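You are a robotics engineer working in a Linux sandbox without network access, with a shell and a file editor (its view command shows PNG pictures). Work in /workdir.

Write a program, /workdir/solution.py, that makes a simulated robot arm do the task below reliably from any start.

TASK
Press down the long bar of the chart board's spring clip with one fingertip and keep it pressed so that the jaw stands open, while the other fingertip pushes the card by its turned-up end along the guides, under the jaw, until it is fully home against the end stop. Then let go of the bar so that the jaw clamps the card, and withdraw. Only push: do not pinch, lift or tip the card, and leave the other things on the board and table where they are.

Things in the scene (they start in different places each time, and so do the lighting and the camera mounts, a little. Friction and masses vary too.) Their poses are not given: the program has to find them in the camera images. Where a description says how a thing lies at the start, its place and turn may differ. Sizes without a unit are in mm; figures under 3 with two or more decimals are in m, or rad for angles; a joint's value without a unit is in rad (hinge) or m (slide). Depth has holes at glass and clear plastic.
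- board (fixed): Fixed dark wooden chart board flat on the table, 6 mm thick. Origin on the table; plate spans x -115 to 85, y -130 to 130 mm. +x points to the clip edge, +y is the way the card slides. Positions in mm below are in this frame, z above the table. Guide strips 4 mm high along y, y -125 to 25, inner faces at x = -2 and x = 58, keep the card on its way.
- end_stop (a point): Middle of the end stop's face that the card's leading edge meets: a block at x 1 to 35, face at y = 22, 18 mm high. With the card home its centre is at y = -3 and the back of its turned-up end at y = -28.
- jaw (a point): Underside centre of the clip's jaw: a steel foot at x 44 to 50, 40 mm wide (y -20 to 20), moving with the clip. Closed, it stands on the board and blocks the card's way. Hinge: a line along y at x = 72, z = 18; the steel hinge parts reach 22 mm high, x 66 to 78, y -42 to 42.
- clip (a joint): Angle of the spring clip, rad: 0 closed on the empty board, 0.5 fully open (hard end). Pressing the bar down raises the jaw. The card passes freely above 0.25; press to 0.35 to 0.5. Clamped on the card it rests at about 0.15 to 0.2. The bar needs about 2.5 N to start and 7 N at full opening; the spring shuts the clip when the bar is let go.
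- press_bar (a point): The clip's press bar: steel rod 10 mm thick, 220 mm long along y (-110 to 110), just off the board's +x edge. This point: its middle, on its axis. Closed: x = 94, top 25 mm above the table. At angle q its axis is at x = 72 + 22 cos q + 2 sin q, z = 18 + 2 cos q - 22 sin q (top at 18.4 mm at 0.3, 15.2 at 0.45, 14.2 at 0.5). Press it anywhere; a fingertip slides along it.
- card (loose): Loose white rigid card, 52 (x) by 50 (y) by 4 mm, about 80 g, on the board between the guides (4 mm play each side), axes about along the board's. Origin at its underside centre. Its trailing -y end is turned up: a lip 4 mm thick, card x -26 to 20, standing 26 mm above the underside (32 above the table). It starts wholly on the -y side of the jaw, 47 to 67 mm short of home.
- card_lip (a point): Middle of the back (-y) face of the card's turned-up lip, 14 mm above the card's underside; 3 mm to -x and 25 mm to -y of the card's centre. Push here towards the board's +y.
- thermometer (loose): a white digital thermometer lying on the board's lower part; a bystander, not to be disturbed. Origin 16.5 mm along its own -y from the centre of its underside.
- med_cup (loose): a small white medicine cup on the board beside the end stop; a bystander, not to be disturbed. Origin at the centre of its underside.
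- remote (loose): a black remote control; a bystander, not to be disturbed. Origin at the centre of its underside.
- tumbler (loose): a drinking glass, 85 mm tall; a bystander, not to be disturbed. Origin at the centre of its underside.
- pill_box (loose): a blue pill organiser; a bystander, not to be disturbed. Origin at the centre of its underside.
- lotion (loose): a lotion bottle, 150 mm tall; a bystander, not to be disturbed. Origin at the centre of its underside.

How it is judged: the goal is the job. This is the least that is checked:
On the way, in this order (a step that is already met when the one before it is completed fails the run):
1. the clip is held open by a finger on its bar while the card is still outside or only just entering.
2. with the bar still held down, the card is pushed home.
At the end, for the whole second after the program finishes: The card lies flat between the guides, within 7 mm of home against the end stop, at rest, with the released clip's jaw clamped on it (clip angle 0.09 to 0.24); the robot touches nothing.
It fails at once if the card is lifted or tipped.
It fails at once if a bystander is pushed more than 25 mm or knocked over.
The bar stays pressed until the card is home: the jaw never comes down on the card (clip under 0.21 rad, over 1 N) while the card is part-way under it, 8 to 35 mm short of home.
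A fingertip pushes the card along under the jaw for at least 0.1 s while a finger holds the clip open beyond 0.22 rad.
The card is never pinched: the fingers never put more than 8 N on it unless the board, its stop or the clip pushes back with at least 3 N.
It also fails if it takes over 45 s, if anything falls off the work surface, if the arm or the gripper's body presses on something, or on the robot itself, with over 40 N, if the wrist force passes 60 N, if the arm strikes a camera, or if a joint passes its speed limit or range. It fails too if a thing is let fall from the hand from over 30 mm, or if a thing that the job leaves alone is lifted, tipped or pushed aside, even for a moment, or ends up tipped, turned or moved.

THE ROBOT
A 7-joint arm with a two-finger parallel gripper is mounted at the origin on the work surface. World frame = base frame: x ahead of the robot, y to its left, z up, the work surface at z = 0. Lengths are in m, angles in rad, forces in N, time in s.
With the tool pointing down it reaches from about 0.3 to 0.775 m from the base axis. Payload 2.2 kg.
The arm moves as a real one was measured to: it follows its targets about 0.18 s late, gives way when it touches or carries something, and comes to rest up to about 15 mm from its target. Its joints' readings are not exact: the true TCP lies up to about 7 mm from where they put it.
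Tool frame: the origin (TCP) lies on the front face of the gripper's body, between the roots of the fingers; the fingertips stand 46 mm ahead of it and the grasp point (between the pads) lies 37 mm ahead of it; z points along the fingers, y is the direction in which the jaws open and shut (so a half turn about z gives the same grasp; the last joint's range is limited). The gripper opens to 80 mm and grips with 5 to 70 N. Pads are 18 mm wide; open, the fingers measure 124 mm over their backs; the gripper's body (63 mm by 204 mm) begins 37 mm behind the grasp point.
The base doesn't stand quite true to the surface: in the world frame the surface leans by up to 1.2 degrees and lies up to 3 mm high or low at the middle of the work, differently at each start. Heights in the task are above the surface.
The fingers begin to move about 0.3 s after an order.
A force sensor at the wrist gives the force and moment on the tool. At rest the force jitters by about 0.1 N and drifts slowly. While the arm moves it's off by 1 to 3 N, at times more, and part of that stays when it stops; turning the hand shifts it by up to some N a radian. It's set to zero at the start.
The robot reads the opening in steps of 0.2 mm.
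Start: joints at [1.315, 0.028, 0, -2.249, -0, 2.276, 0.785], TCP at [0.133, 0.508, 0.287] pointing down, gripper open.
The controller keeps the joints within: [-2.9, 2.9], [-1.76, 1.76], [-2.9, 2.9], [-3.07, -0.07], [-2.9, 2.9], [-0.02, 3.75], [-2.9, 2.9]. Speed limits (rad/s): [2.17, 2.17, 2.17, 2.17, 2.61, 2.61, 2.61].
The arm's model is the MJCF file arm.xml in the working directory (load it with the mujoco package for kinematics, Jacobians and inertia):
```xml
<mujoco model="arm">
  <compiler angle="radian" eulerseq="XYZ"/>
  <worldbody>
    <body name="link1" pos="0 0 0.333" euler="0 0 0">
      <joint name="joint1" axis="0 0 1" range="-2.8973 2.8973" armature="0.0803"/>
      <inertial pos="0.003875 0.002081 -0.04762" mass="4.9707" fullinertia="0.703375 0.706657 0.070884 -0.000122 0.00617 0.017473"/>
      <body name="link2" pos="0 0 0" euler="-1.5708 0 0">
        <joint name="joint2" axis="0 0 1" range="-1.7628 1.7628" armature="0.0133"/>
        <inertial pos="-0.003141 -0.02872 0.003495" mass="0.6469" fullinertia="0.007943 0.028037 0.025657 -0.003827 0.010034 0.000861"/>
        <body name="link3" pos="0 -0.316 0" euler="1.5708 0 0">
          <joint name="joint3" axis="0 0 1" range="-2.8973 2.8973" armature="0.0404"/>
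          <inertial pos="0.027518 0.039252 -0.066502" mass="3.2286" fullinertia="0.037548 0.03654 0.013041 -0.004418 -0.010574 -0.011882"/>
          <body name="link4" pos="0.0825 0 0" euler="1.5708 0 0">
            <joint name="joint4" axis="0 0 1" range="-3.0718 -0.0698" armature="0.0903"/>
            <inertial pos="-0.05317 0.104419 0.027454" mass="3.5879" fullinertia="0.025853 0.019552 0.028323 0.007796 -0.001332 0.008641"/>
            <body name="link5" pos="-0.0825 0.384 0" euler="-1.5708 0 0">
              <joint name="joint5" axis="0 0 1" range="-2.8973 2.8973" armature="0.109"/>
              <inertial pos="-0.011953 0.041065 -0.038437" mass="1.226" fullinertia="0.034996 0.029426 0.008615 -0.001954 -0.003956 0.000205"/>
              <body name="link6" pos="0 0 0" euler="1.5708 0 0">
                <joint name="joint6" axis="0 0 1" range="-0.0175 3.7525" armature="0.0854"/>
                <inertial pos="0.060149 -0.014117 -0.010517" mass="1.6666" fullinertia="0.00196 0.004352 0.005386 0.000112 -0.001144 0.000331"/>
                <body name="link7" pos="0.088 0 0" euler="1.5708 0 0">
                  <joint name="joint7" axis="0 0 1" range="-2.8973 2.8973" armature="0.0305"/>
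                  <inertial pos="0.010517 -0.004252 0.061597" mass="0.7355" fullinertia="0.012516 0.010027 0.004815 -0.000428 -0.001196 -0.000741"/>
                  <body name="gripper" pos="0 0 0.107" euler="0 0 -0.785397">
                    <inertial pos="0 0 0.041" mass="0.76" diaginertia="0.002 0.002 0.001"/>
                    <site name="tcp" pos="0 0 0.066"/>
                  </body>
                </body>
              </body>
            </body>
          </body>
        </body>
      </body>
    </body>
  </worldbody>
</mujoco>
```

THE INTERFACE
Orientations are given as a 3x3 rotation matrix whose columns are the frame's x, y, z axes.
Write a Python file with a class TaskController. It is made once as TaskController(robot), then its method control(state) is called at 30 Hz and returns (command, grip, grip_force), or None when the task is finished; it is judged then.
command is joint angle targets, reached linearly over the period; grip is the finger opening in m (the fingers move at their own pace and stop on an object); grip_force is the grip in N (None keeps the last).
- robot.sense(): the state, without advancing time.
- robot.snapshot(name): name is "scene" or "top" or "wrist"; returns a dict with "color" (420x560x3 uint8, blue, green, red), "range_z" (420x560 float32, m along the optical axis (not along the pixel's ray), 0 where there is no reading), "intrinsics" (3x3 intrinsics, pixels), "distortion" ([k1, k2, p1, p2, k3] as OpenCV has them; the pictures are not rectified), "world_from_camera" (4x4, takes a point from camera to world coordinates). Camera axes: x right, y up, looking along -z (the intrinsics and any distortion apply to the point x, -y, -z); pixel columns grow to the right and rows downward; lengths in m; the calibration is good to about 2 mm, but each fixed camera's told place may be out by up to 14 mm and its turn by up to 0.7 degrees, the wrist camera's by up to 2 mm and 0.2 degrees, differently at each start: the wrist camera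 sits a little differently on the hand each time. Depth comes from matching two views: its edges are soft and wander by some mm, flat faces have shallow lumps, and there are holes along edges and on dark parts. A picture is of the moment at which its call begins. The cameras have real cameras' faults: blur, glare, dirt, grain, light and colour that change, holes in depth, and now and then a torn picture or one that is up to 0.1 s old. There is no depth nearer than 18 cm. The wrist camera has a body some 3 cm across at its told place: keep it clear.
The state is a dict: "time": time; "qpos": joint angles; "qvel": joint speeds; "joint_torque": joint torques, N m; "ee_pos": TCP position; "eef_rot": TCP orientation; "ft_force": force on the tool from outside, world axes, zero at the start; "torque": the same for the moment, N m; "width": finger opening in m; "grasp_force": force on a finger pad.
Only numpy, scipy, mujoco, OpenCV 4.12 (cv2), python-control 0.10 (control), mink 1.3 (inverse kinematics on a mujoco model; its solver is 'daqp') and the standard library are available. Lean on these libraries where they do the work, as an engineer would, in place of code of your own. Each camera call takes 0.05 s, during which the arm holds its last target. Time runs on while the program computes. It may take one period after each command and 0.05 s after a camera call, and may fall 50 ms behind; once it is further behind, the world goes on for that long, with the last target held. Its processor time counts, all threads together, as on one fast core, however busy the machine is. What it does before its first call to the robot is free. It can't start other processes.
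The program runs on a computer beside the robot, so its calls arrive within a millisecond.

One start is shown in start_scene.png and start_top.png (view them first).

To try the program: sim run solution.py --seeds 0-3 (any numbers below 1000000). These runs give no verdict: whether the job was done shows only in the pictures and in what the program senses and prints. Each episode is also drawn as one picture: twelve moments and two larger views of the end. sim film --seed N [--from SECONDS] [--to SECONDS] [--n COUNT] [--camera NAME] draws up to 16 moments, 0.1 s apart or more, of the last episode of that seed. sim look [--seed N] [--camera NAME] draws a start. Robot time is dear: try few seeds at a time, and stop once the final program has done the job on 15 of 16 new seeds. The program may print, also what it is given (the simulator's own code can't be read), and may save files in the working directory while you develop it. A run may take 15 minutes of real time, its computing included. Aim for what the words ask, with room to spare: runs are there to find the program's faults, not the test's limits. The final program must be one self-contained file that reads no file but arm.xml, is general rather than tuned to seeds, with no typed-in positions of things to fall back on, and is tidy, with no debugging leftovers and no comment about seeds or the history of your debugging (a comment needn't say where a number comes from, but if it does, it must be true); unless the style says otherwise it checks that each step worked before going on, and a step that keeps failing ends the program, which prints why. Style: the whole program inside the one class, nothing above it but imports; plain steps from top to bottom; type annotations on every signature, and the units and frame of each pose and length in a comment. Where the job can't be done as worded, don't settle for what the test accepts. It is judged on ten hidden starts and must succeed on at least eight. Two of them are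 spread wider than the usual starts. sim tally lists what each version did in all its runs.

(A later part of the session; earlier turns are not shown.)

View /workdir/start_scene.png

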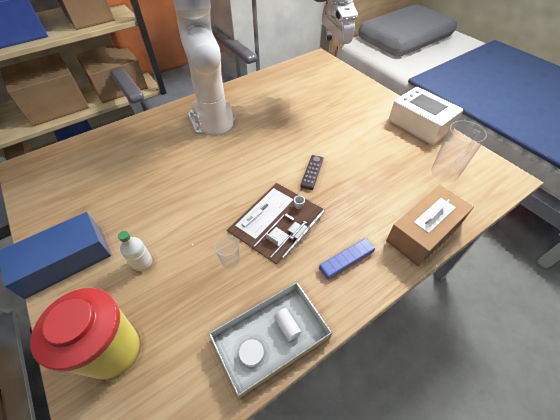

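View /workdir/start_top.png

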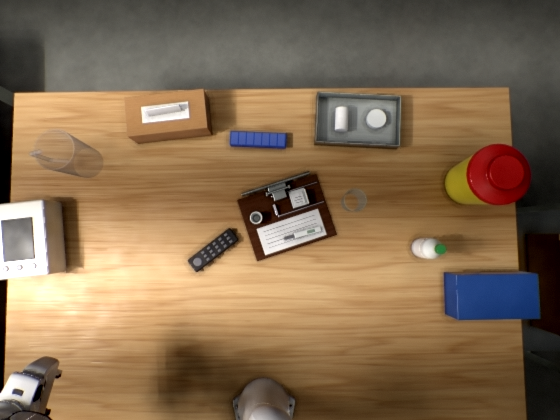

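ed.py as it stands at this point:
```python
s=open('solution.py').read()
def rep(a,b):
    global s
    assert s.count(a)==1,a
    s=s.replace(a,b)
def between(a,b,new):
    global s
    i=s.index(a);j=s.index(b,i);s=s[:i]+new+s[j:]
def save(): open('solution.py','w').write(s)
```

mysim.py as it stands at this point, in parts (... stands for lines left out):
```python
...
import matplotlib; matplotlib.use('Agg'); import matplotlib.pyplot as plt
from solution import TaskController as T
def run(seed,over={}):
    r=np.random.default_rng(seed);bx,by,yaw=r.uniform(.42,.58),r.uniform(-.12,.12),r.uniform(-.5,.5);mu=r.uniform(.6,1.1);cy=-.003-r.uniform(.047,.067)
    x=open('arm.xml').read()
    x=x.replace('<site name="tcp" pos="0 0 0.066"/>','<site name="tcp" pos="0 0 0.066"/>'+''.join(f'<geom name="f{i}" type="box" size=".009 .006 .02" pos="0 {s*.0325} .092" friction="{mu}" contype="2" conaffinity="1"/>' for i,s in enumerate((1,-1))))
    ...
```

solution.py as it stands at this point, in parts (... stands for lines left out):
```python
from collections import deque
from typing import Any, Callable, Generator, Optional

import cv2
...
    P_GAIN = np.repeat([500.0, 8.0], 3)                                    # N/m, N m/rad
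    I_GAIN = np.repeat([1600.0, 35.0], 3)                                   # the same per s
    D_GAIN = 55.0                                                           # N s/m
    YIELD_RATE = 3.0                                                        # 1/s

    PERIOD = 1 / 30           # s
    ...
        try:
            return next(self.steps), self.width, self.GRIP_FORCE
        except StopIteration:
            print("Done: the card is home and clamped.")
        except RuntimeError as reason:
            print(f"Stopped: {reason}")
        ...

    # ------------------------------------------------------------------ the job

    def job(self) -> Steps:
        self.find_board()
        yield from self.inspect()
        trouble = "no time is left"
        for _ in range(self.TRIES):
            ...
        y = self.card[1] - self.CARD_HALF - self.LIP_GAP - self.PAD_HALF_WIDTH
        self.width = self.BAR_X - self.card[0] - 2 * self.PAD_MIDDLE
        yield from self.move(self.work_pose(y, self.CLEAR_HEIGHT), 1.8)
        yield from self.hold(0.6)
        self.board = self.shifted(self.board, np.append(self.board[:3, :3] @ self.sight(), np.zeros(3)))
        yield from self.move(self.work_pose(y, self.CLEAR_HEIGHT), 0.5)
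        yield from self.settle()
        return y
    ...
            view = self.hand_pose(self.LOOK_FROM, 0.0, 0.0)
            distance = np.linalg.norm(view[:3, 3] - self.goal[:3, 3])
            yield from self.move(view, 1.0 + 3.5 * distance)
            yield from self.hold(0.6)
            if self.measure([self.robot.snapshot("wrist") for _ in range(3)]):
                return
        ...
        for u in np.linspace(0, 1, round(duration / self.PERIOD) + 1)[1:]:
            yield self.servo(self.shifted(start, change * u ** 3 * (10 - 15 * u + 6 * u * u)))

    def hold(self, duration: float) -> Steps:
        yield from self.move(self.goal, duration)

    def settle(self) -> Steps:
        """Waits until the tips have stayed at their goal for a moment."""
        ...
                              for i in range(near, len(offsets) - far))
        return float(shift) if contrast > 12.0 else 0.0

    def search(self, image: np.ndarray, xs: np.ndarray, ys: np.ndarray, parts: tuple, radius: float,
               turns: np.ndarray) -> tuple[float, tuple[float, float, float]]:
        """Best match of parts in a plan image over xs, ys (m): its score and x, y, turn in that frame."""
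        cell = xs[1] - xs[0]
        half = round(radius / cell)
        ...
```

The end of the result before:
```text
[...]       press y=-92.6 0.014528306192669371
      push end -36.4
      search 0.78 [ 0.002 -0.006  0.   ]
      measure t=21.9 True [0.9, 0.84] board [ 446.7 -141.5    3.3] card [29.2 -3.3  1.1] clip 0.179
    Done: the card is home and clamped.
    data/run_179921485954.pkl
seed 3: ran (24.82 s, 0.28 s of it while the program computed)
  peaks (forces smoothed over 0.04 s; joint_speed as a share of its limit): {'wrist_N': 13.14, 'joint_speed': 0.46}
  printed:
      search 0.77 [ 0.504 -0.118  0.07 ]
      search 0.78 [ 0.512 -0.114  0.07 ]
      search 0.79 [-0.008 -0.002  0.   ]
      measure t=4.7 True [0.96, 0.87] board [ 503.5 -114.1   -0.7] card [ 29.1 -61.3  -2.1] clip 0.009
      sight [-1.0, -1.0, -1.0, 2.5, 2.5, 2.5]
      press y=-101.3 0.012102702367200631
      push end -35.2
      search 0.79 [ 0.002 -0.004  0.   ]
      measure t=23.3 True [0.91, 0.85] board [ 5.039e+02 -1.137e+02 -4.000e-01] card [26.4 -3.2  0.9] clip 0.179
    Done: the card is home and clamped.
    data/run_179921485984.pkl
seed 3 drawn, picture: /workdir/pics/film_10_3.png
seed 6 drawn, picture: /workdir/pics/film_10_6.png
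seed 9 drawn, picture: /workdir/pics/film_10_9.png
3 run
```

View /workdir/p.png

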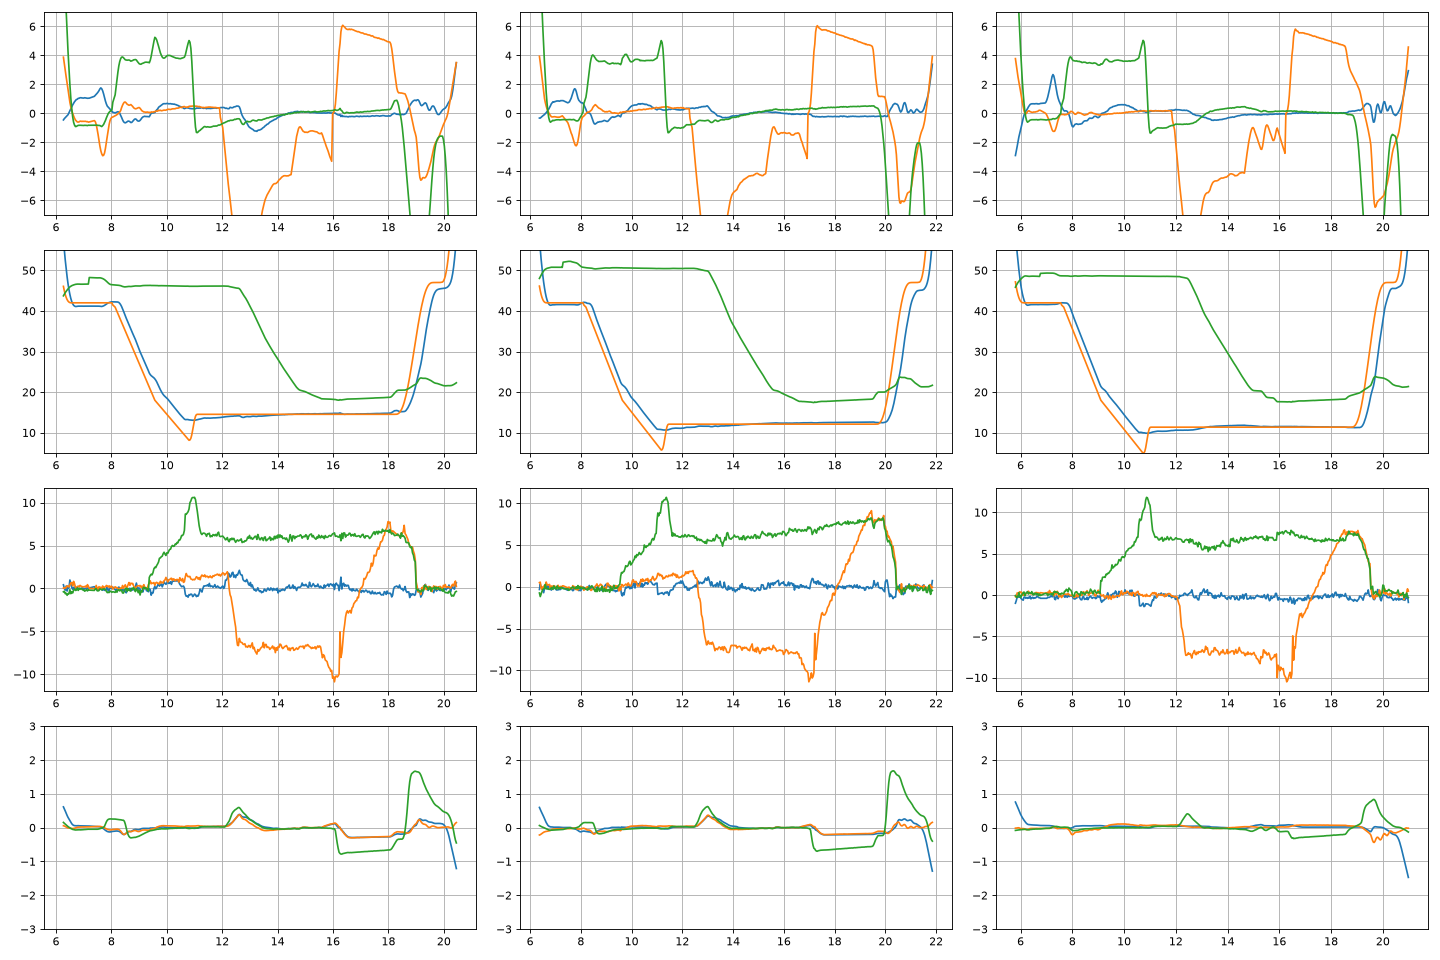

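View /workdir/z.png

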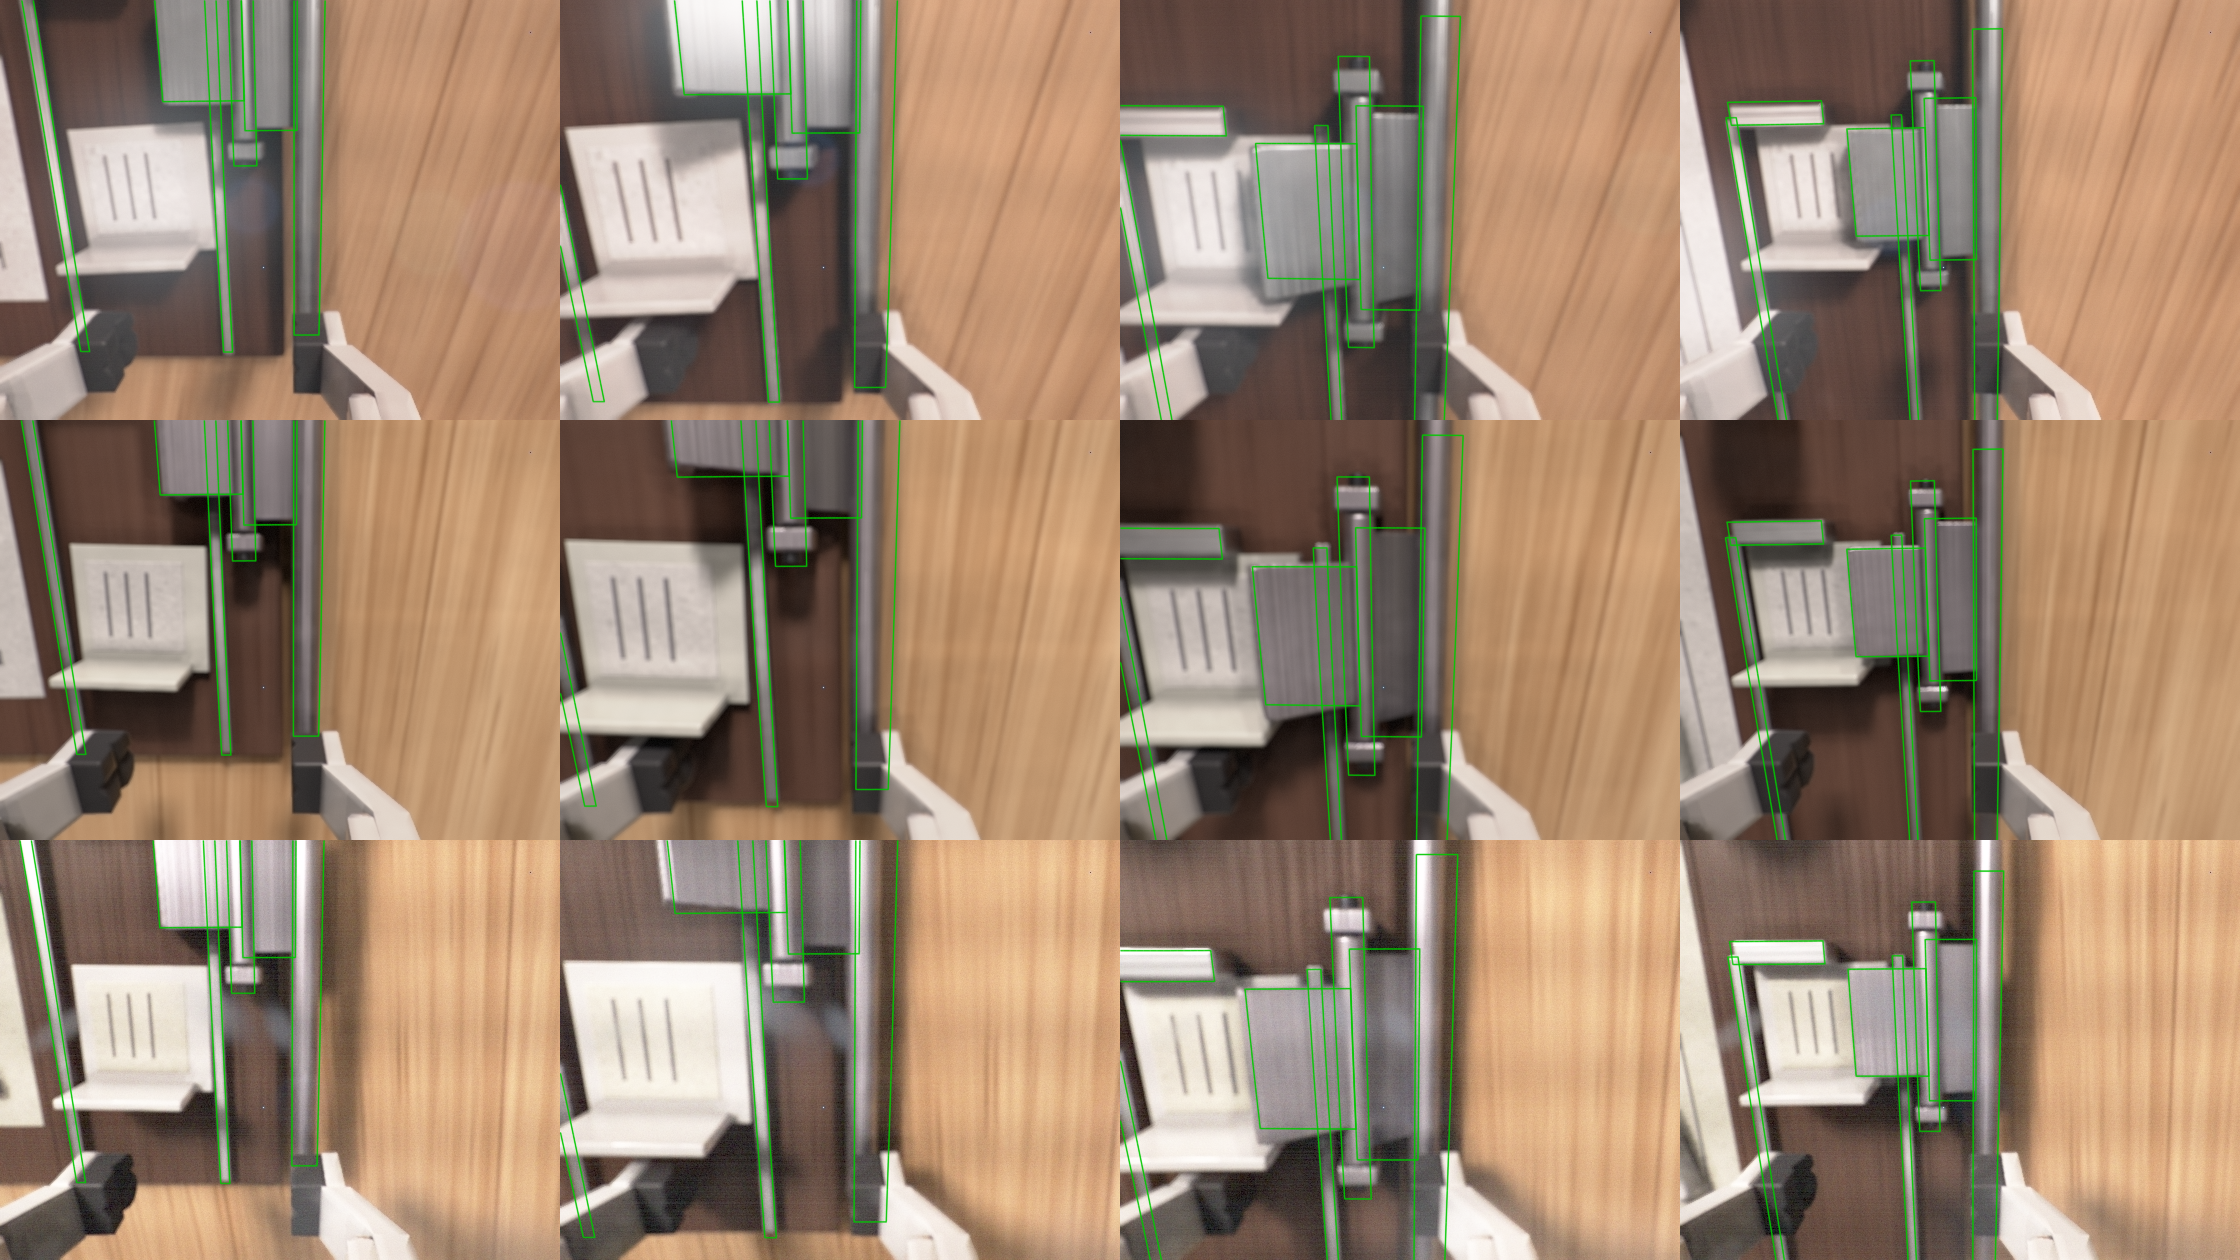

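```bash
cd /workdir; python3 - <<'E'
from ed import *
rep("from typing import Any, Callable, Generator, Optional","from typing import Any, Generator, Optional")
rep('''print("Done: the card is home and clamped.")''','''print(f"Done: the card is {(self.CARD_HOME_Y - self.card[1]) * 1000:.1f} mm from home, "
                  f"clamped with the clip at {self.clip_angle:.2f} rad.")''')
rep("YIELD_RATE = 3.0                                                        # 1/s","YIELD_RATE = 3.0                                                        # 1/s, giving way to a force")
rep("""    def hold(self, duration: float) -> Steps:
""",'''    def hold(self, duration: float) -> Steps:
        """Keeps the tips at their goal for duration (s)."""
''')
rep("""    def job(self) -> Steps:
""",'''    def job(self) -> Steps:
        """The whole task, one step after the other."""
''')
rep("    def search(self, image: np.ndarray, xs: np.ndarray, ys: np.ndarray, parts: tuple, radius: float,","    def search(self, image: np.ndarray, xs: np.ndarray, ys: np.ndarray, parts: tuple, radius: float,")
rep('''        """Best match of parts in a plan image over xs, ys (m): its score and x, y, turn in that frame."""''','''        """Best match of parts, drawn out to radius (m), in a plan image over xs, ys (m).

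        Gives its score and its x, y (m) and turn (rad) in the frame of xs and ys.
        """''')
rep("""            yield from self.hold(0.6)
            if self.measure""","""            yield from self.hold(0.6)
            if self.measure""")
rep('''        self.board = self.shifted(self.board, np.append(self.board[:3, :3] @ self.sight(), np.zeros(3)))
''','''        shift = self.sight()
        self.board = self.board @ self.planar_pose(shift[0], shift[1], 0.0)
''')
save()
E
sed -e 's/r.uniform(.42,.58),r.uniform(-.12,.12),r.uniform(-.5,.5);mu=r.uniform(.6,1.1)/r.uniform(.36,.65),r.uniform(-.25,.25),r.uniform(-.8,.8);mu=r.uniform(.5,1.4)/' -e 's/range(12)/range(24)/' -e 's/r.uniform(.047,.067)/r.uniform(.047,.072)/' mysim.py > mysim2.py; python3 mysim2.py | grep -v Done; cat solution.py
```

```text
0 t 18.9 card -3.0 minclip 0.42 maxx 1.2 maxFx 6.6 Fy 7.5 Fz 16.2 tip 0.1
1 t 18.8 card -3.0 minclip 0.40 maxx 0.9 maxFx 3.6 Fy 16.9 Fz 16.8 tip 0.1
2 t 20.7 card -3.0 minclip 0.44 maxx 1.2 maxFx 4.2 Fy 8.1 Fz 12.7 tip 0.1
3 t 21.8 card -3.0 minclip 0.43 maxx 2.1 maxFx 3.2 Fy 12.7 Fz 14.6 tip 0.1
4 t 19.1 card -3.0 minclip 0.47 maxx 1.8 maxFx 2.9 Fy 8.5 Fz 12.2 tip 0.3
5 t 18.3 card -3.0 minclip 0.43 maxx 1.8 maxFx 6.3 Fy 9.4 Fz 13.5 tip 1.7
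6 t 20.1 card -3.0 minclip 0.45 maxx 1.5 maxFx 5.5 Fy 11.6 Fz 14.7 tip 0.4
7 t 18.0 card -3.0 minclip 0.45 maxx 1.5 maxFx 5.6 Fy 9.2 Fz 13.2 tip 0.0
8 t 19.6 card -3.0 minclip 0.43 maxx 1.3 maxFx 5.3 Fy 17.5 Fz 15.7 tip 0.2
9 t 20.0 card -3.0 minclip 0.42 maxx 1.3 maxFx 4.5 Fy 14.4 Fz 12.8 tip 0.3
10 t 18.8 card -3.0 minclip 0.47 maxx 1.2 maxFx 3.1 Fy 8.0 Fz 10.8 tip 0.2
11 t 20.6 card -3.0 minclip 0.39 maxx 1.9 maxFx 6.7 Fy 7.6 Fz 13.4 tip 0.0
12 t 17.2 card -3.0 minclip 0.42 maxx 1.1 maxFx 3.3 Fy 8.1 Fz 16.4 tip 0.0
13 t 18.3 card -3.0 minclip 0.44 maxx 2.2 maxFx 6.5 Fy 8.7 Fz 12.6 tip 0.2
14 t 23.0 card -3.0 minclip 0.41 maxx 2.1 maxFx 6.6 Fy 19.0 Fz 14.4 tip 0.0
15 t 18.0 card -3.0 minclip 0.43 maxx 0.9 maxFx 6.7 Fy 7.4 Fz 15.7 tip 0.0
16 t 21.2 card -3.0 minclip 0.44 maxx 1.2 maxFx 7.2 Fy 9.4 Fz 16.8 tip 0.0
17 t 19.5 card -3.0 minclip 0.44 maxx 1.8 maxFx 4.7 Fy 9.9 Fz 12.1 tip 0.2
18 t 19.3 card -3.0 minclip 0.43 maxx 1.0 maxFx 6.0 Fy 8.1 Fz 17.2 tip 0.0
19 t 17.6 card -3.0 minclip 0.41 maxx 1.3 maxFx 4.0 Fy 7.3 Fz 16.5 tip 0.0
20 t 18.9 card -3.0 minclip 0.46 maxx 1.3 maxFx 4.6 Fy 15.8 Fz 15.3 tip 0.4
21 t 19.3 card -3.0 minclip 0.48 maxx 2.5 maxFx 5.0 Fy 8.2 Fz 12.7 tip 0.1
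22 t 21.1 card -3.0 minclip 0.46 maxx 1.0 maxFx 8.1 Fy 15.0 Fz 17.1 tip 0.0
23 t 18.6 card -3.0 minclip 0.46 maxx 0.7 maxFx 5.5 Fy 8.5 Fz 15.0 tip 0.3
from collections import deque
from typing import Any, Generator, Optional

import cv2
import mink
import mujoco
import numpy as np
from scipy.ndimage import map_coordinates
from scipy.optimize import least_squares
from scipy.spatial.transform import Rotation


class TaskController:
    """Holds the clip's bar down with one fingertip while the other pushes the card home.

    Lengths are in m, angles in rad, forces in N, times in s. Poses are 4x4 matrices.
    Frames: world (robot base); board (origin on the table, +x to the clip, +y the way the
    card slides); tips (tool axes, origin midway between the two fingertips).
    The finger on the bar is the "presser", the finger behind the card the "pusher".
    """

    Steps = Generator[np.ndarray, None, Any]  # yields one set of joint targets per period

    # Board and card: m, board frame.
    BAR_X = 0.093             # bar's axis, midway through its swing
    BAR_TOP_SHUT = 0.025      # bar's top, clip shut on the empty board
    BAR_TOP_OPEN = 0.0142     # bar's top, clip at its hard end
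    PRESSER_MIN_Y = -0.103    # keeps nearly the whole pad on the bar
    CARD_HOME_Y = -0.003      # card's centre when home
    CARD_HALF = 0.025         # card's centre to the back of its lip
    # Raised parts as (x0, x1, y0, y1, top): m, in the board's and the card's frame.
    BOARD_PARTS = ((-0.115, 0.085, -0.130, 0.130, 0.006),   # plate
                   (-0.006, -0.002, -0.125, 0.025, 0.010),  # guides
                   (0.058, 0.062, -0.125, 0.025, 0.010),
                   (0.001, 0.035, 0.022, 0.030, 0.018),     # end stop
                   (0.044, 0.072, -0.020, 0.020, 0.020),    # jaw
                   (0.072, 0.090, -0.030, 0.030, 0.020),    # lever
                   (0.068, 0.076, -0.042, 0.042, 0.022),    # hinge
                   (0.089, 0.099, -0.110, 0.110, 0.024))    # bar
    CARD_PARTS = ((-0.026, 0.026, -0.025, 0.025, 0.010),    # card
                  (-0.026, 0.020, -0.025, -0.021, 0.032))   # lip
    # The board from above as (x0, x1, y0, y1, brightness relative to the table): m, board frame.
    BOARD_SHADES = ((-0.115, 0.085, -0.130, 0.130, -1.0),   # dark plate
                    (-0.105, -0.020, -0.100, 0.100, 0.3),   # paper sheet
                    (0.044, 0.090, -0.030, 0.030, -0.2))    # clip

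    # Hand: m, tool frame.
    TIP_AHEAD = 0.046         # TCP to the fingertips
    PAD_HALF_WIDTH = 0.009
    PAD_MIDDLE = 0.006        # a pad's inner face to the middle of its fingertip
    GRIP_FORCE = 40.0         # N

    # Motion: m, board frame; heights are those of the fingertips.
    LOOK_FROM = (0.055, -0.060, 0.160)
    CLEAR_HEIGHT = 0.042      # above the card's lip
    LIP_GAP = 0.006           # between pusher and lip on the way down and up
    EASE = 0.0014             # back from the clip's hard end, to about 0.45 rad
    LEAN = 0.105              # rad, tips ahead of the hand: the pusher meets the lip low down
    PRESS_FORCE = 10.0        # N, more than the spring gives: the clip is at its hard end
    STOP_FORCE = 2.5          # N on top of the sliding drag: the card has met something

    # The arm acts as joint springs plus a spring at the TCP, with dry friction in its joints.
    JOINT_STIFFNESS = np.array([51.0, 38.0, 37.0, 22.0, 30.0, 26.0, 10.0])  # N m/rad
    TCP_STIFFNESS = np.repeat([355.0, 7.5], 3)                              # N/m, N m/rad
    JOINT_FRICTION = np.array([0.7, 1.15, 0.3, 1.05, 0.85, 0.4, 0.45])      # N m
    P_GAIN = np.repeat([500.0, 8.0], 3)                                    # N/m, N m/rad
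    I_GAIN = np.repeat([1600.0, 35.0], 3)                                   # the same per s
    D_GAIN = 55.0                                                           # N s/m
    YIELD_RATE = 3.0                                                        # 1/s, giving way to a force

    PERIOD = 1 / 30           # s
    LAG_STEPS = 6             # periods by which the arm follows its targets
    TRIES = 3
    LAST_START = 24.0         # s, a later try would overrun the time limit

    def __init__(self, robot: Any) -> None:
        self.robot = robot
        model = mujoco.MjModel.from_xml_path("arm.xml")
        self.arm = mink.Configuration(model)
        self.reach = mink.FrameTask("tcp", "site", position_cost=1.0, orientation_cost=0.5)
        self.posture = mink.PostureTask(model, cost=[0, 0, 0.05, 0, 0, 0, 0])
        self.limits = [mink.ConfigurationLimit(model, min_distance_from_limits=0.05),
                       mink.VelocityLimit(model, {f"joint{i}": 1.6 for i in range(1, 8)})]
        self.state = robot.sense()
        self.arm.update(np.array(self.state["qpos"]))
        self.posture.set_target(np.array(self.state["qpos"]))
        self.goal = self.tips()           # wanted pose of the tips, world frame
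        self.past_goals = deque([self.goal] * self.LAG_STEPS, maxlen=self.LAG_STEPS)
        self.effort = np.zeros(6)         # integral action: N and N m at the tips, world axes
        self.rubbing = np.zeros(7)        # each joint's friction as a share of its full size
        self.force_zero = np.zeros(3)     # force reading without contact: N, world axes
        self.board = np.eye(4)            # board's pose, world frame
        self.card = np.zeros(3)           # card's x, y (m) and turn (rad), board frame
        self.clip_angle = 0.0             # rad, as last seen
        self.width = 0.056                # finger opening, m
        self.steps = self.job()

    def control(self, state: dict) -> Optional[tuple[np.ndarray, float, float]]:
        self.state = state
        try:
            return next(self.steps), self.width, self.GRIP_FORCE
        except StopIteration:
            print(f"Done: the card is {(self.CARD_HOME_Y - self.card[1]) * 1000:.1f} mm from home, "
                  f"clamped with the clip at {self.clip_angle:.2f} rad.")
        except RuntimeError as reason:
            print(f"Stopped: {reason}")
        return None

    # ------------------------------------------------------------------ the job

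    def job(self) -> Steps:
        """The whole task, one step after the other."""
        self.find_board()
        yield from self.inspect()
        trouble = "no time is left"
        for _ in range(self.TRIES):
            if self.state["time"] > self.LAST_START:
                break
            y = yield from self.line_up()
            z = yield from self.press_bar(y)
            if z is not None:
                y = yield from self.push_card(y, z)
                y = yield from self.back_off(y, z)
            yield from self.let_go(y)
            yield from self.inspect()
            short = self.CARD_HOME_Y - self.card[1]
            if short < 0.003 and 0.07 < self.clip_angle < 0.28:
                return
            trouble = ("the presser did not bring the bar to its hard end" if z is None else
                       f"the card is {short * 1000:.0f} mm short, the clip at {self.clip_angle:.2f} rad")
        raise RuntimeError(trouble)

    def line_up(self) -> Steps:
        """Brings the presser over the bar and the pusher behind the lip. Gives its y (m, board frame)."""
        y = self.card[1] - self.CARD_HALF - self.LIP_GAP - self.PAD_HALF_WIDTH
        self.width = self.BAR_X - self.card[0] - 2 * self.PAD_MIDDLE
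        yield from self.move(self.work_pose(y, self.CLEAR_HEIGHT), 1.8)
        yield from self.hold(0.6)
        shift = self.sight()
        self.board = self.board @ self.planar_pose(shift[0], shift[1], 0.0)
        yield from self.move(self.work_pose(y, self.CLEAR_HEIGHT), 0.5)
        yield from self.settle()
        return y

    def press_bar(self, y: float) -> Steps:
        """Presses the bar to the clip's hard end and eases off a little, the pusher at y.

        Gives the tip height to hold, or None if the spring was not felt. All in m, board frame.
        """
        self.force_zero = np.array(self.state["ft_force"])
        z = touch_height = self.CLEAR_HEIGHT
        while z > 0.0:
            z -= (0.016 if z > self.BAR_TOP_OPEN + 0.004 else 0.008) * self.PERIOD
            yield self.servo(self.work_pose(y, z))
            load, height = self.force()[2], self.tips_on_board()[2]
            if load < 1.5:
                touch_height = height
            elif load > 4.0 and height > self.BAR_TOP_SHUT + 0.004:
                return None
            elif load > self.PRESS_FORCE:
                if touch_height - height < 0.004:
                    return None
                yield from self.move(self.work_pose(y, height + self.EASE), 0.3)
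                yield from self.relax()
                return height + self.EASE if self.force()[2] > 3.5 else None
        return None

    def relax(self) -> Steps:
        """Gives way to the force across the bar, which would throw the presser off once it slides."""
        for _ in range(24):
            across = self.force()[0] * self.board[:3, 0]
            self.effort[:3] += self.YIELD_RATE * across * self.PERIOD
            yield self.servo(self.goal)

    def push_card(self, y: float, z: float) -> Steps:
        """Pushes from pusher place y at tip height z until the card meets the end stop.

        Gives the pusher's y there, or where the presser lost the bar. All in m, board frame.
        """
        home_y = self.CARD_HOME_Y - self.CARD_HALF - self.PAD_HALF_WIDTH
        for _ in range(self.TRIES):
            forces, places, sliding_drag = deque(maxlen=5), deque(maxlen=6), deque([0.0], maxlen=30)
            while y < home_y + 0.014:
                y += (0.020 if y < home_y - 0.005 else 0.006) * self.PERIOD
                yield self.servo(self.work_pose(y, z))
                forces.append(self.force())
                places.append(self.tips_on_board()[1])
                drag, load = -np.mean(forces, axis=0)[1], np.mean(forces, axis=0)[2]
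                stalled = len(places) == places.maxlen and places[-1] - places[0] < 0.0005
                if load < 1.5:
                    return places[-1]
                if places[-1] < home_y - 0.005:
                    sliding_drag.append(drag)
                    if drag > 14.0:
                        break
                elif stalled and drag > np.median(sliding_drag) + self.STOP_FORCE:
                    return places[-1]
            if places[-1] > home_y - 0.005:
                return places[-1]
            y = yield from self.back_off(places[-1], z)
        raise RuntimeError("the card jams short of the end stop; the bar is still held")

    def back_off(self, y: float, z: float) -> Steps:
        """Slides the pusher clear of the lip at y, so that it cannot lift it. Gives its new y.

        z is the tip height to keep. All in m, board frame.
        """
        yield self.servo(self.work_pose(y, z))
        yield from self.move(self.work_pose(y - self.LIP_GAP, z), 0.4)
        for _ in range(150):
            if self.tips_on_board()[1] < y - self.LIP_GAP / 2:
                return y - self.LIP_GAP
            yield self.servo(self.goal)
        raise RuntimeError("the pusher does not come away from the lip")

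    def let_go(self, y: float) -> Steps:
        """Rises off the bar with the pusher at y (m, board frame)."""
        yield from self.move(self.work_pose(y, self.CLEAR_HEIGHT + 0.005), 1.4)
        yield from self.hold(0.2)

    def inspect(self) -> Steps:
        """Looks down from above the clip and measures the board, the card and the clip."""
        for _ in range(self.TRIES):
            view = self.hand_pose(self.LOOK_FROM, 0.0, 0.0)
            distance = np.linalg.norm(view[:3, 3] - self.goal[:3, 3])
            yield from self.move(view, 1.0 + 3.5 * distance)
            yield from self.hold(0.6)
            if self.measure([self.robot.snapshot("wrist") for _ in range(3)]):
                return
        raise RuntimeError("the wrist camera cannot make out the board and the card")

    # ------------------------------------------------------------------ motion

    def work_pose(self, y: float, z: float) -> np.ndarray:
        """Tips' pose (world) with the pusher at y and both tips at height z (m, board frame).

        The presser is over the bar; the hand turns a little if y is near the bar's end.
        """
        half_span = self.width / 2 + self.PAD_MIDDLE
        turn = np.arcsin(max(self.PRESSER_MIN_Y - y, 0.0) / (2 * half_span))
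        place = (self.BAR_X - half_span * np.cos(turn), y + half_span * np.sin(turn), z)
        return self.hand_pose(place, turn, self.LEAN)

    def hand_pose(self, place: tuple[float, float, float], turn: float, lean: float) -> np.ndarray:
        """Tips' pose (world) at place (m, board frame), pointing down and opening along the board's x.

        turn (rad) is about the board's z; lean (rad) swings the fingers towards +y.
        """
        pose = np.eye(4)
        pose[:3, :3] = Rotation.from_euler("xz", [lean, turn]).as_matrix() @ [[0, 1, 0], [1, 0, 0], [0, 0, -1]]
        pose[:3, 3] = place
        return self.board @ pose

    def move(self, goal: np.ndarray, duration: float) -> Steps:
        """Takes the tips smoothly along a straight line to goal (world frame)."""
        start = self.goal
        change = self.pose_error(goal, start)
        for u in np.linspace(0, 1, round(duration / self.PERIOD) + 1)[1:]:
            yield self.servo(self.shifted(start, change * u ** 3 * (10 - 15 * u + 6 * u * u)))

    def hold(self, duration: float) -> Steps:
        """Keeps the tips at their goal for duration (s)."""
        yield from self.move(self.goal, duration)

    def settle(self) -> Steps:
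        """Waits until the tips have stayed at their goal for a moment."""
        calm = 0
        for _ in range(90):
            yield self.servo(self.goal)
            error = self.pose_error(self.goal, self.tips())
            near = np.linalg.norm(error[:3]) < 0.0012 and np.linalg.norm(error[3:]) < 0.02
            calm = calm + 1 if near else 0
            if calm == 5:
                return
        if np.linalg.norm(error[:3]) > 0.003:
            raise RuntimeError("the arm does not reach its goal")

    def servo(self, goal: np.ndarray) -> np.ndarray:
        """Joint targets for the tips' goal (world), offset to overcome friction and load."""
        tcp = goal.copy()
        tcp[:3, 3] -= self.TIP_AHEAD * goal[:3, 2]
        self.reach.set_target(mink.SE3.from_matrix(tcp))
        speeds = mink.solve_ik(self.arm, [self.reach, self.posture], self.PERIOD, "daqp",
                               damping=1e-6, limits=self.limits)
        self.arm.integrate_inplace(speeds, self.PERIOD)
        self.rubbing = np.clip(self.rubbing + speeds * self.PERIOD / 0.001, -1, 1)

        limit = np.repeat([0.004, 0.04], 3)
        error = np.clip(self.pose_error(self.past_goals[0], self.tips()), -limit, limit)
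        late_velocity = (self.past_goals[1][:3, 3] - self.past_goals[0][:3, 3]) / self.PERIOD
        self.goal = goal
        self.past_goals.append(goal)
        most = np.repeat([16.0, 2.0], 3)
        self.effort = np.clip(self.effort + self.I_GAIN * error * self.PERIOD, -most, most)

        at_tcp, at_tips = self.jacobian(tcp[:3, 3]), self.jacobian(goal[:3, 3])
        wrench = self.effort + self.P_GAIN * error
        wrench[:3] += self.D_GAIN * (late_velocity - at_tips[:3] @ self.state["qvel"])
        torque = at_tips.T @ wrench + self.JOINT_FRICTION * self.rubbing
        stiffness = np.diag(self.JOINT_STIFFNESS) + at_tcp.T @ np.diag(self.TCP_STIFFNESS) @ at_tcp
        return self.arm.q + np.linalg.solve(stiffness, torque)

    def jacobian(self, point: np.ndarray) -> np.ndarray:
        """6x7 Jacobian, world axes, of the hand's point that lies at point (m, world frame)."""
        jacobian = np.zeros((6, 7))
        mujoco.mj_jac(self.arm.model, self.arm.data, jacobian[:3], jacobian[3:], point,
                      self.arm.model.body("gripper").id)
        return jacobian

    def tips(self) -> np.ndarray:
        """Measured pose of the tips, world frame."""
        pose = np.eye(4)
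        pose[:3, :3] = self.state["eef_rot"]
        pose[:3, 3] = self.state["ee_pos"] + self.TIP_AHEAD * pose[:3, 2]
        return pose

    def tips_on_board(self) -> np.ndarray:
        """Measured place of the tips: m, board frame."""
        return self.into(self.board, self.tips()[:3, 3])

    def force(self) -> np.ndarray:
        """Force on the hand: N, board axes."""
        return (self.state["ft_force"] - self.force_zero) @ self.board[:3, :3]

    # ------------------------------------------------------------------ seeing

    def find_board(self) -> None:
        """Finds the board roughly, by its dark plate and light sheet, in the fixed cameras' pictures."""
        cell = 0.004
        xs, ys = np.arange(0.1, 1.0, cell), np.arange(-0.55, 0.55, cell)  # m, world frame
        grid = np.stack([*np.meshgrid(xs, ys), np.full((len(ys), len(xs)), 0.006)], axis=-1)
        turns = np.radians(np.arange(-180, 180, 4))
        for _ in range(self.TRIES):
            plans = [self.brightness(self.robot.snapshot(camera), grid) for camera in ("top", "scene")]
            score, place = max(self.search(plan, xs, ys, self.BOARD_SHADES, 0.165, turns) for plan in plans)
            if score > 0.5:
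                self.board = self.planar_pose(*place)
                return
        raise RuntimeError("the fixed cameras do not show the board")

    def measure(self, shots: list[dict]) -> bool:
        """Fits the board's and the card's relief to wrist depth pictures. Says whether they fit."""
        cloud = self.point_cloud(shots)
        points = self.into(self.board, cloud)
        cloud = cloud[(np.abs(points) < (0.20, 0.20, 0.06)).all(axis=1)]
        if len(cloud) < 5000:
            return False

        # Level the board frame on the bare table around the plate.
        points = self.into(self.board, cloud)
        table = points[(np.abs(points[:, 0] + 0.008) > 0.135) | (np.abs(points[:, 1]) > 0.155)][::5]
        if len(table) < 200:
            return False
        plane = least_squares(lambda p: table[:, :2] @ p[:2] + p[2] - table[:, 2],
                              [0, 0, np.median(table[:, 2])], loss="cauchy", f_scale=0.001).x
        board = self.board @ self.shifted(np.eye(4), np.array([0, 0, plane[2], plane[1], -plane[0], 0]))

        # The board: a search over its relief, then a fine fit without the card's lane.
        cell = 0.002
        xs = ys = np.arange(-0.2, 0.2, cell)
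        relief = self.height_map(self.into(board, cloud), xs, ys)
        _, place = self.search(relief, xs, ys, self.BOARD_PARTS, 0.14, np.radians(np.arange(-10, 11, 2)))
        board = board @ self.planar_pose(*place)
        x, y, _ = self.into(board, cloud).T
        lane = (x > 0.0) & (x < 0.056) & (y > -0.115) & (y < 0.018)
        fixed = (x > -0.015) & (x < 0.125) & (y > -0.16) & (y < 0.05) & ~lane
        board, board_fit = self.align(board, cloud[fixed], self.BOARD_PARTS, 0.0, 6)

        # The card: its lip is the only tall thing in the lane.
        points = self.into(board, cloud)
        x, y, z = points.T
        lane = (x > 0.0) & (x < 0.056) & (y > -0.125) & (y < 0.018) & ((y < -0.022) | (x < 0.040))
        lip = points[lane & (z > 0.025) & (z < 0.037)]
        if board_fit < 0.7 or len(lip) < 20:
            return False
        lip_x, lip_y, _ = np.median(lip, axis=0)
        card = self.planar_pose(lip_x + 0.003, lip_y + 0.023, 0.0)
        card, card_fit = self.align(card, points[lane & (np.abs(y - card[1, 3]) < 0.04)], self.CARD_PARTS, 0.006, 3)

        # The clip's angle follows from the height of the bar's crest.
        crest = z[(np.abs(x - 0.094) < 0.002) & (np.abs(y + 0.03) < 0.07)]
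        if card_fit < 0.6 or len(crest) < 20:
            return False
        self.board = board
        self.card = np.array([card[0, 3], card[1, 3], np.arctan2(card[1, 0], card[0, 0])])
        self.clip_angle = float((self.BAR_TOP_SHUT - np.median(crest)) / 0.022)
        return True

    def sight(self) -> np.ndarray:
        """How far (m, board axes) the board lies from where it is thought to be, seen from close up.

        The joints' reading error changes on the way down, and there is no depth this near:
        the outer edge of the clip-side guide gives x, the card's leading edge gives y.
        """
        card = self.planar_pose(*self.card)
        guide_edge = np.linspace((0.062, -0.118, 0.010), (0.062, -0.050, 0.010), 25)
        card_edge = np.linspace((-0.020, 0.025, 0.010), (0.008, 0.025, 0.010), 25) @ card[:3, :3].T + card[:3, 3]
        shots = [self.robot.snapshot("wrist") for _ in range(3)]
        return sum(axis * np.median([self.edge_shift(shot, edge, axis) for shot in shots])
                   for edge, axis in zip((guide_edge, card_edge), np.eye(3)))

    def edge_shift(self, shot: dict, edge: np.ndarray, outward: np.ndarray) -> float:
        """Shift (m) along outward of a light part's edge against the dark plate; 0 if none shows.

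        edge holds points (m) along its expected place; edge and outward are in the board frame.
        """
        step, near, far = 0.00025, 3, 32  # m between samples; samples to either side of the edge
        offsets = np.arange(-32 - near, 32 + far + 1) * step
        points = edge + offsets[:, None, None] * outward
        profile = self.brightness(shot, points @ self.board[:3, :3].T + self.board[:3, 3]).mean(axis=1)
        contrast, shift = max((profile[i - near] - profile[i + near:i + far].max(), offsets[i])
                              for i in range(near, len(offsets) - far))
        return float(shift) if contrast > 12.0 else 0.0

    def search(self, image: np.ndarray, xs: np.ndarray, ys: np.ndarray, parts: tuple, radius: float,
               turns: np.ndarray) -> tuple[float, tuple[float, float, float]]:
        """Best match of parts, drawn out to radius (m), in a plan image over xs, ys (m).

        Gives its score and its x, y (m) and turn (rad) in the frame of xs and ys.
        """
        cell = xs[1] - xs[0]
        half = round(radius / cell)
        pattern = self.draw(parts, 0.0, cell, half, cell)
        best = (-1.0, (0.0, 0.0, 0.0))
        for turn in turns:
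            spin = cv2.getRotationMatrix2D((half, half), -np.degrees(turn), 1.0)
            scores = cv2.matchTemplate(image, cv2.warpAffine(pattern, spin, pattern.shape), cv2.TM_CCOEFF_NORMED)
            _, score, _, (column, row) = cv2.minMaxLoc(scores)
            best = max(best, (score, (xs[column + half], ys[row + half], turn)))
        return best

    def align(self, pose: np.ndarray, points: np.ndarray, parts: tuple, floor: float,
              freedoms: int) -> tuple[np.ndarray, float]:
        """Refines the pose of parts, standing on height floor (m), to points given in the same frame.

        3 freedoms are x, y and turn; 6 add height and lean. Also gives the share of points that fit.
        """
        cell, half = 0.0005, 340
        relief = self.draw(parts, floor, cell, half, 0.0015)
        local = self.into(pose, points[::1 + len(points) // 8000])

        def nudge(values: np.ndarray) -> np.ndarray:
            change = np.zeros(6)
            change[[0, 1, 5, 2, 3, 4][:freedoms]] = values
            return self.shifted(np.eye(4), change)

        def misfit(values: np.ndarray) -> np.ndarray:
            x, y, z = self.into(nudge(values), local).T
            return map_coordinates(relief, [y / cell + half, x / cell + half], output=float, order=1,
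                                   mode="nearest") - z

        fit = least_squares(misfit, np.zeros(freedoms), loss="soft_l1", f_scale=0.001, x_scale="jac", max_nfev=25)
        return pose @ nudge(fit.x), float(np.mean(np.abs(fit.fun) < 0.003))

    @staticmethod
    def draw(parts: tuple, floor: float, cell: float, half: int, blur: float) -> np.ndarray:
        """Plan image of parts about their origin, half cells to each side; cell and blur in m."""
        axis = np.arange(-half, half + 1) * cell
        image = np.full((len(axis), len(axis)), floor, np.float32)
        for x0, x1, y0, y1, value in parts:
            cover_x = np.clip(np.minimum(axis - x0, x1 - axis) / cell + 0.5, 0, 1)
            cover_y = np.clip(np.minimum(axis - y0, y1 - axis) / cell + 0.5, 0, 1)
            image += np.outer(cover_y, cover_x) * (value - image)
        return cv2.GaussianBlur(image, (0, 0), blur / cell)

    @staticmethod
    def height_map(points: np.ndarray, xs: np.ndarray, ys: np.ndarray) -> np.ndarray:
        """Mean height (m) of points in the cells around xs, ys (m, same frame); 0 where unseen."""
        half = (xs[1] - xs[0]) / 2
        edges = (np.append(ys - half, ys[-1] + half), np.append(xs - half, xs[-1] + half))
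        count, total = (cv2.GaussianBlur(np.histogram2d(points[:, 1], points[:, 0], edges, weights=w)[0], (0, 0), 1)
                        for w in (None, np.clip(points[:, 2], 0, 0.025)))
        return (total / np.maximum(count, 1e-3)).astype(np.float32)

    @staticmethod
    def point_cloud(shots: list[dict]) -> np.ndarray:
        """Points (m, world frame) from the median depth of pictures taken from one place."""
        shot = shots[len(shots) // 2]
        depth = np.median([s["range_z"] for s in shots], axis=0)
        rows, columns = np.nonzero(depth)
        rows, columns = rows[::3], columns[::3]
        if len(rows) == 0:
            return np.empty((0, 3))
        rays = cv2.undistortPoints(np.stack([columns, rows], axis=1).astype(np.float32)[:, None],
                                   np.asarray(shot["intrinsics"]), np.asarray(shot["distortion"]))[:, 0]
        local = np.column_stack([rays[:, 0], -rays[:, 1], -np.ones(len(rays))]) * depth[rows, columns, None]
        pose = np.asarray(shot["world_from_camera"])
        return local @ pose[:3, :3].T + pose[:3, 3]

    def brightness(self, shot: dict, grid: np.ndarray) -> np.ndarray:
        """Grey values that a picture shows at a rows x columns x 3 grid of points (m, world frame)."""
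        local = self.into(np.asarray(shot["world_from_camera"]), grid.reshape(-1, 3)) * (1, -1, -1)
        pixels, _ = cv2.projectPoints(local, np.zeros(3), np.zeros(3), np.asarray(shot["intrinsics"]),
                                      np.asarray(shot["distortion"]))
        grey = cv2.cvtColor(shot["color"], cv2.COLOR_BGR2GRAY).astype(np.float32)
        return cv2.remap(grey, pixels.reshape(*grid.shape[:2], 2).astype(np.float32), None, cv2.INTER_LINEAR,
                         borderMode=cv2.BORDER_REPLICATE)

    # ------------------------------------------------------------------ poses

    @staticmethod
    def planar_pose(x: float, y: float, turn: float) -> np.ndarray:
        """Pose at x, y (m), turned about z (rad)."""
        c, s = np.cos(turn), np.sin(turn)
        return np.array([[c, -s, 0, x], [s, c, 0, y], [0, 0, 1, 0], [0, 0, 0, 1]])

    @staticmethod
    def into(frame: np.ndarray, points: np.ndarray) -> np.ndarray:
        """Points (m), given in the same frame as the pose `frame`, expressed in `frame`."""
        return (points - frame[:3, 3]) @ frame[:3, :3]

    @staticmethod
    def pose_error(goal: np.ndarray, pose: np.ndarray) -> np.ndarray:
        """Shift (m) and rotation vector (rad) from pose to goal, in their common frame."""
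        turn = Rotation.from_matrix(goal[:3, :3] @ pose[:3, :3].T).as_rotvec()
        return np.concatenate([goal[:3, 3] - pose[:3, 3], turn])

    @staticmethod
    def shifted(pose: np.ndarray, change: np.ndarray) -> np.ndarray:
        """Pose after a shift (m) and a rotation vector (rad), both in the frame it is given in."""
        result = pose.copy()
        result[:3, 3] += change[:3]
        result[:3, :3] = Rotation.from_rotvec(change[3:]).as_matrix() @ pose[:3, :3]
        return result
```

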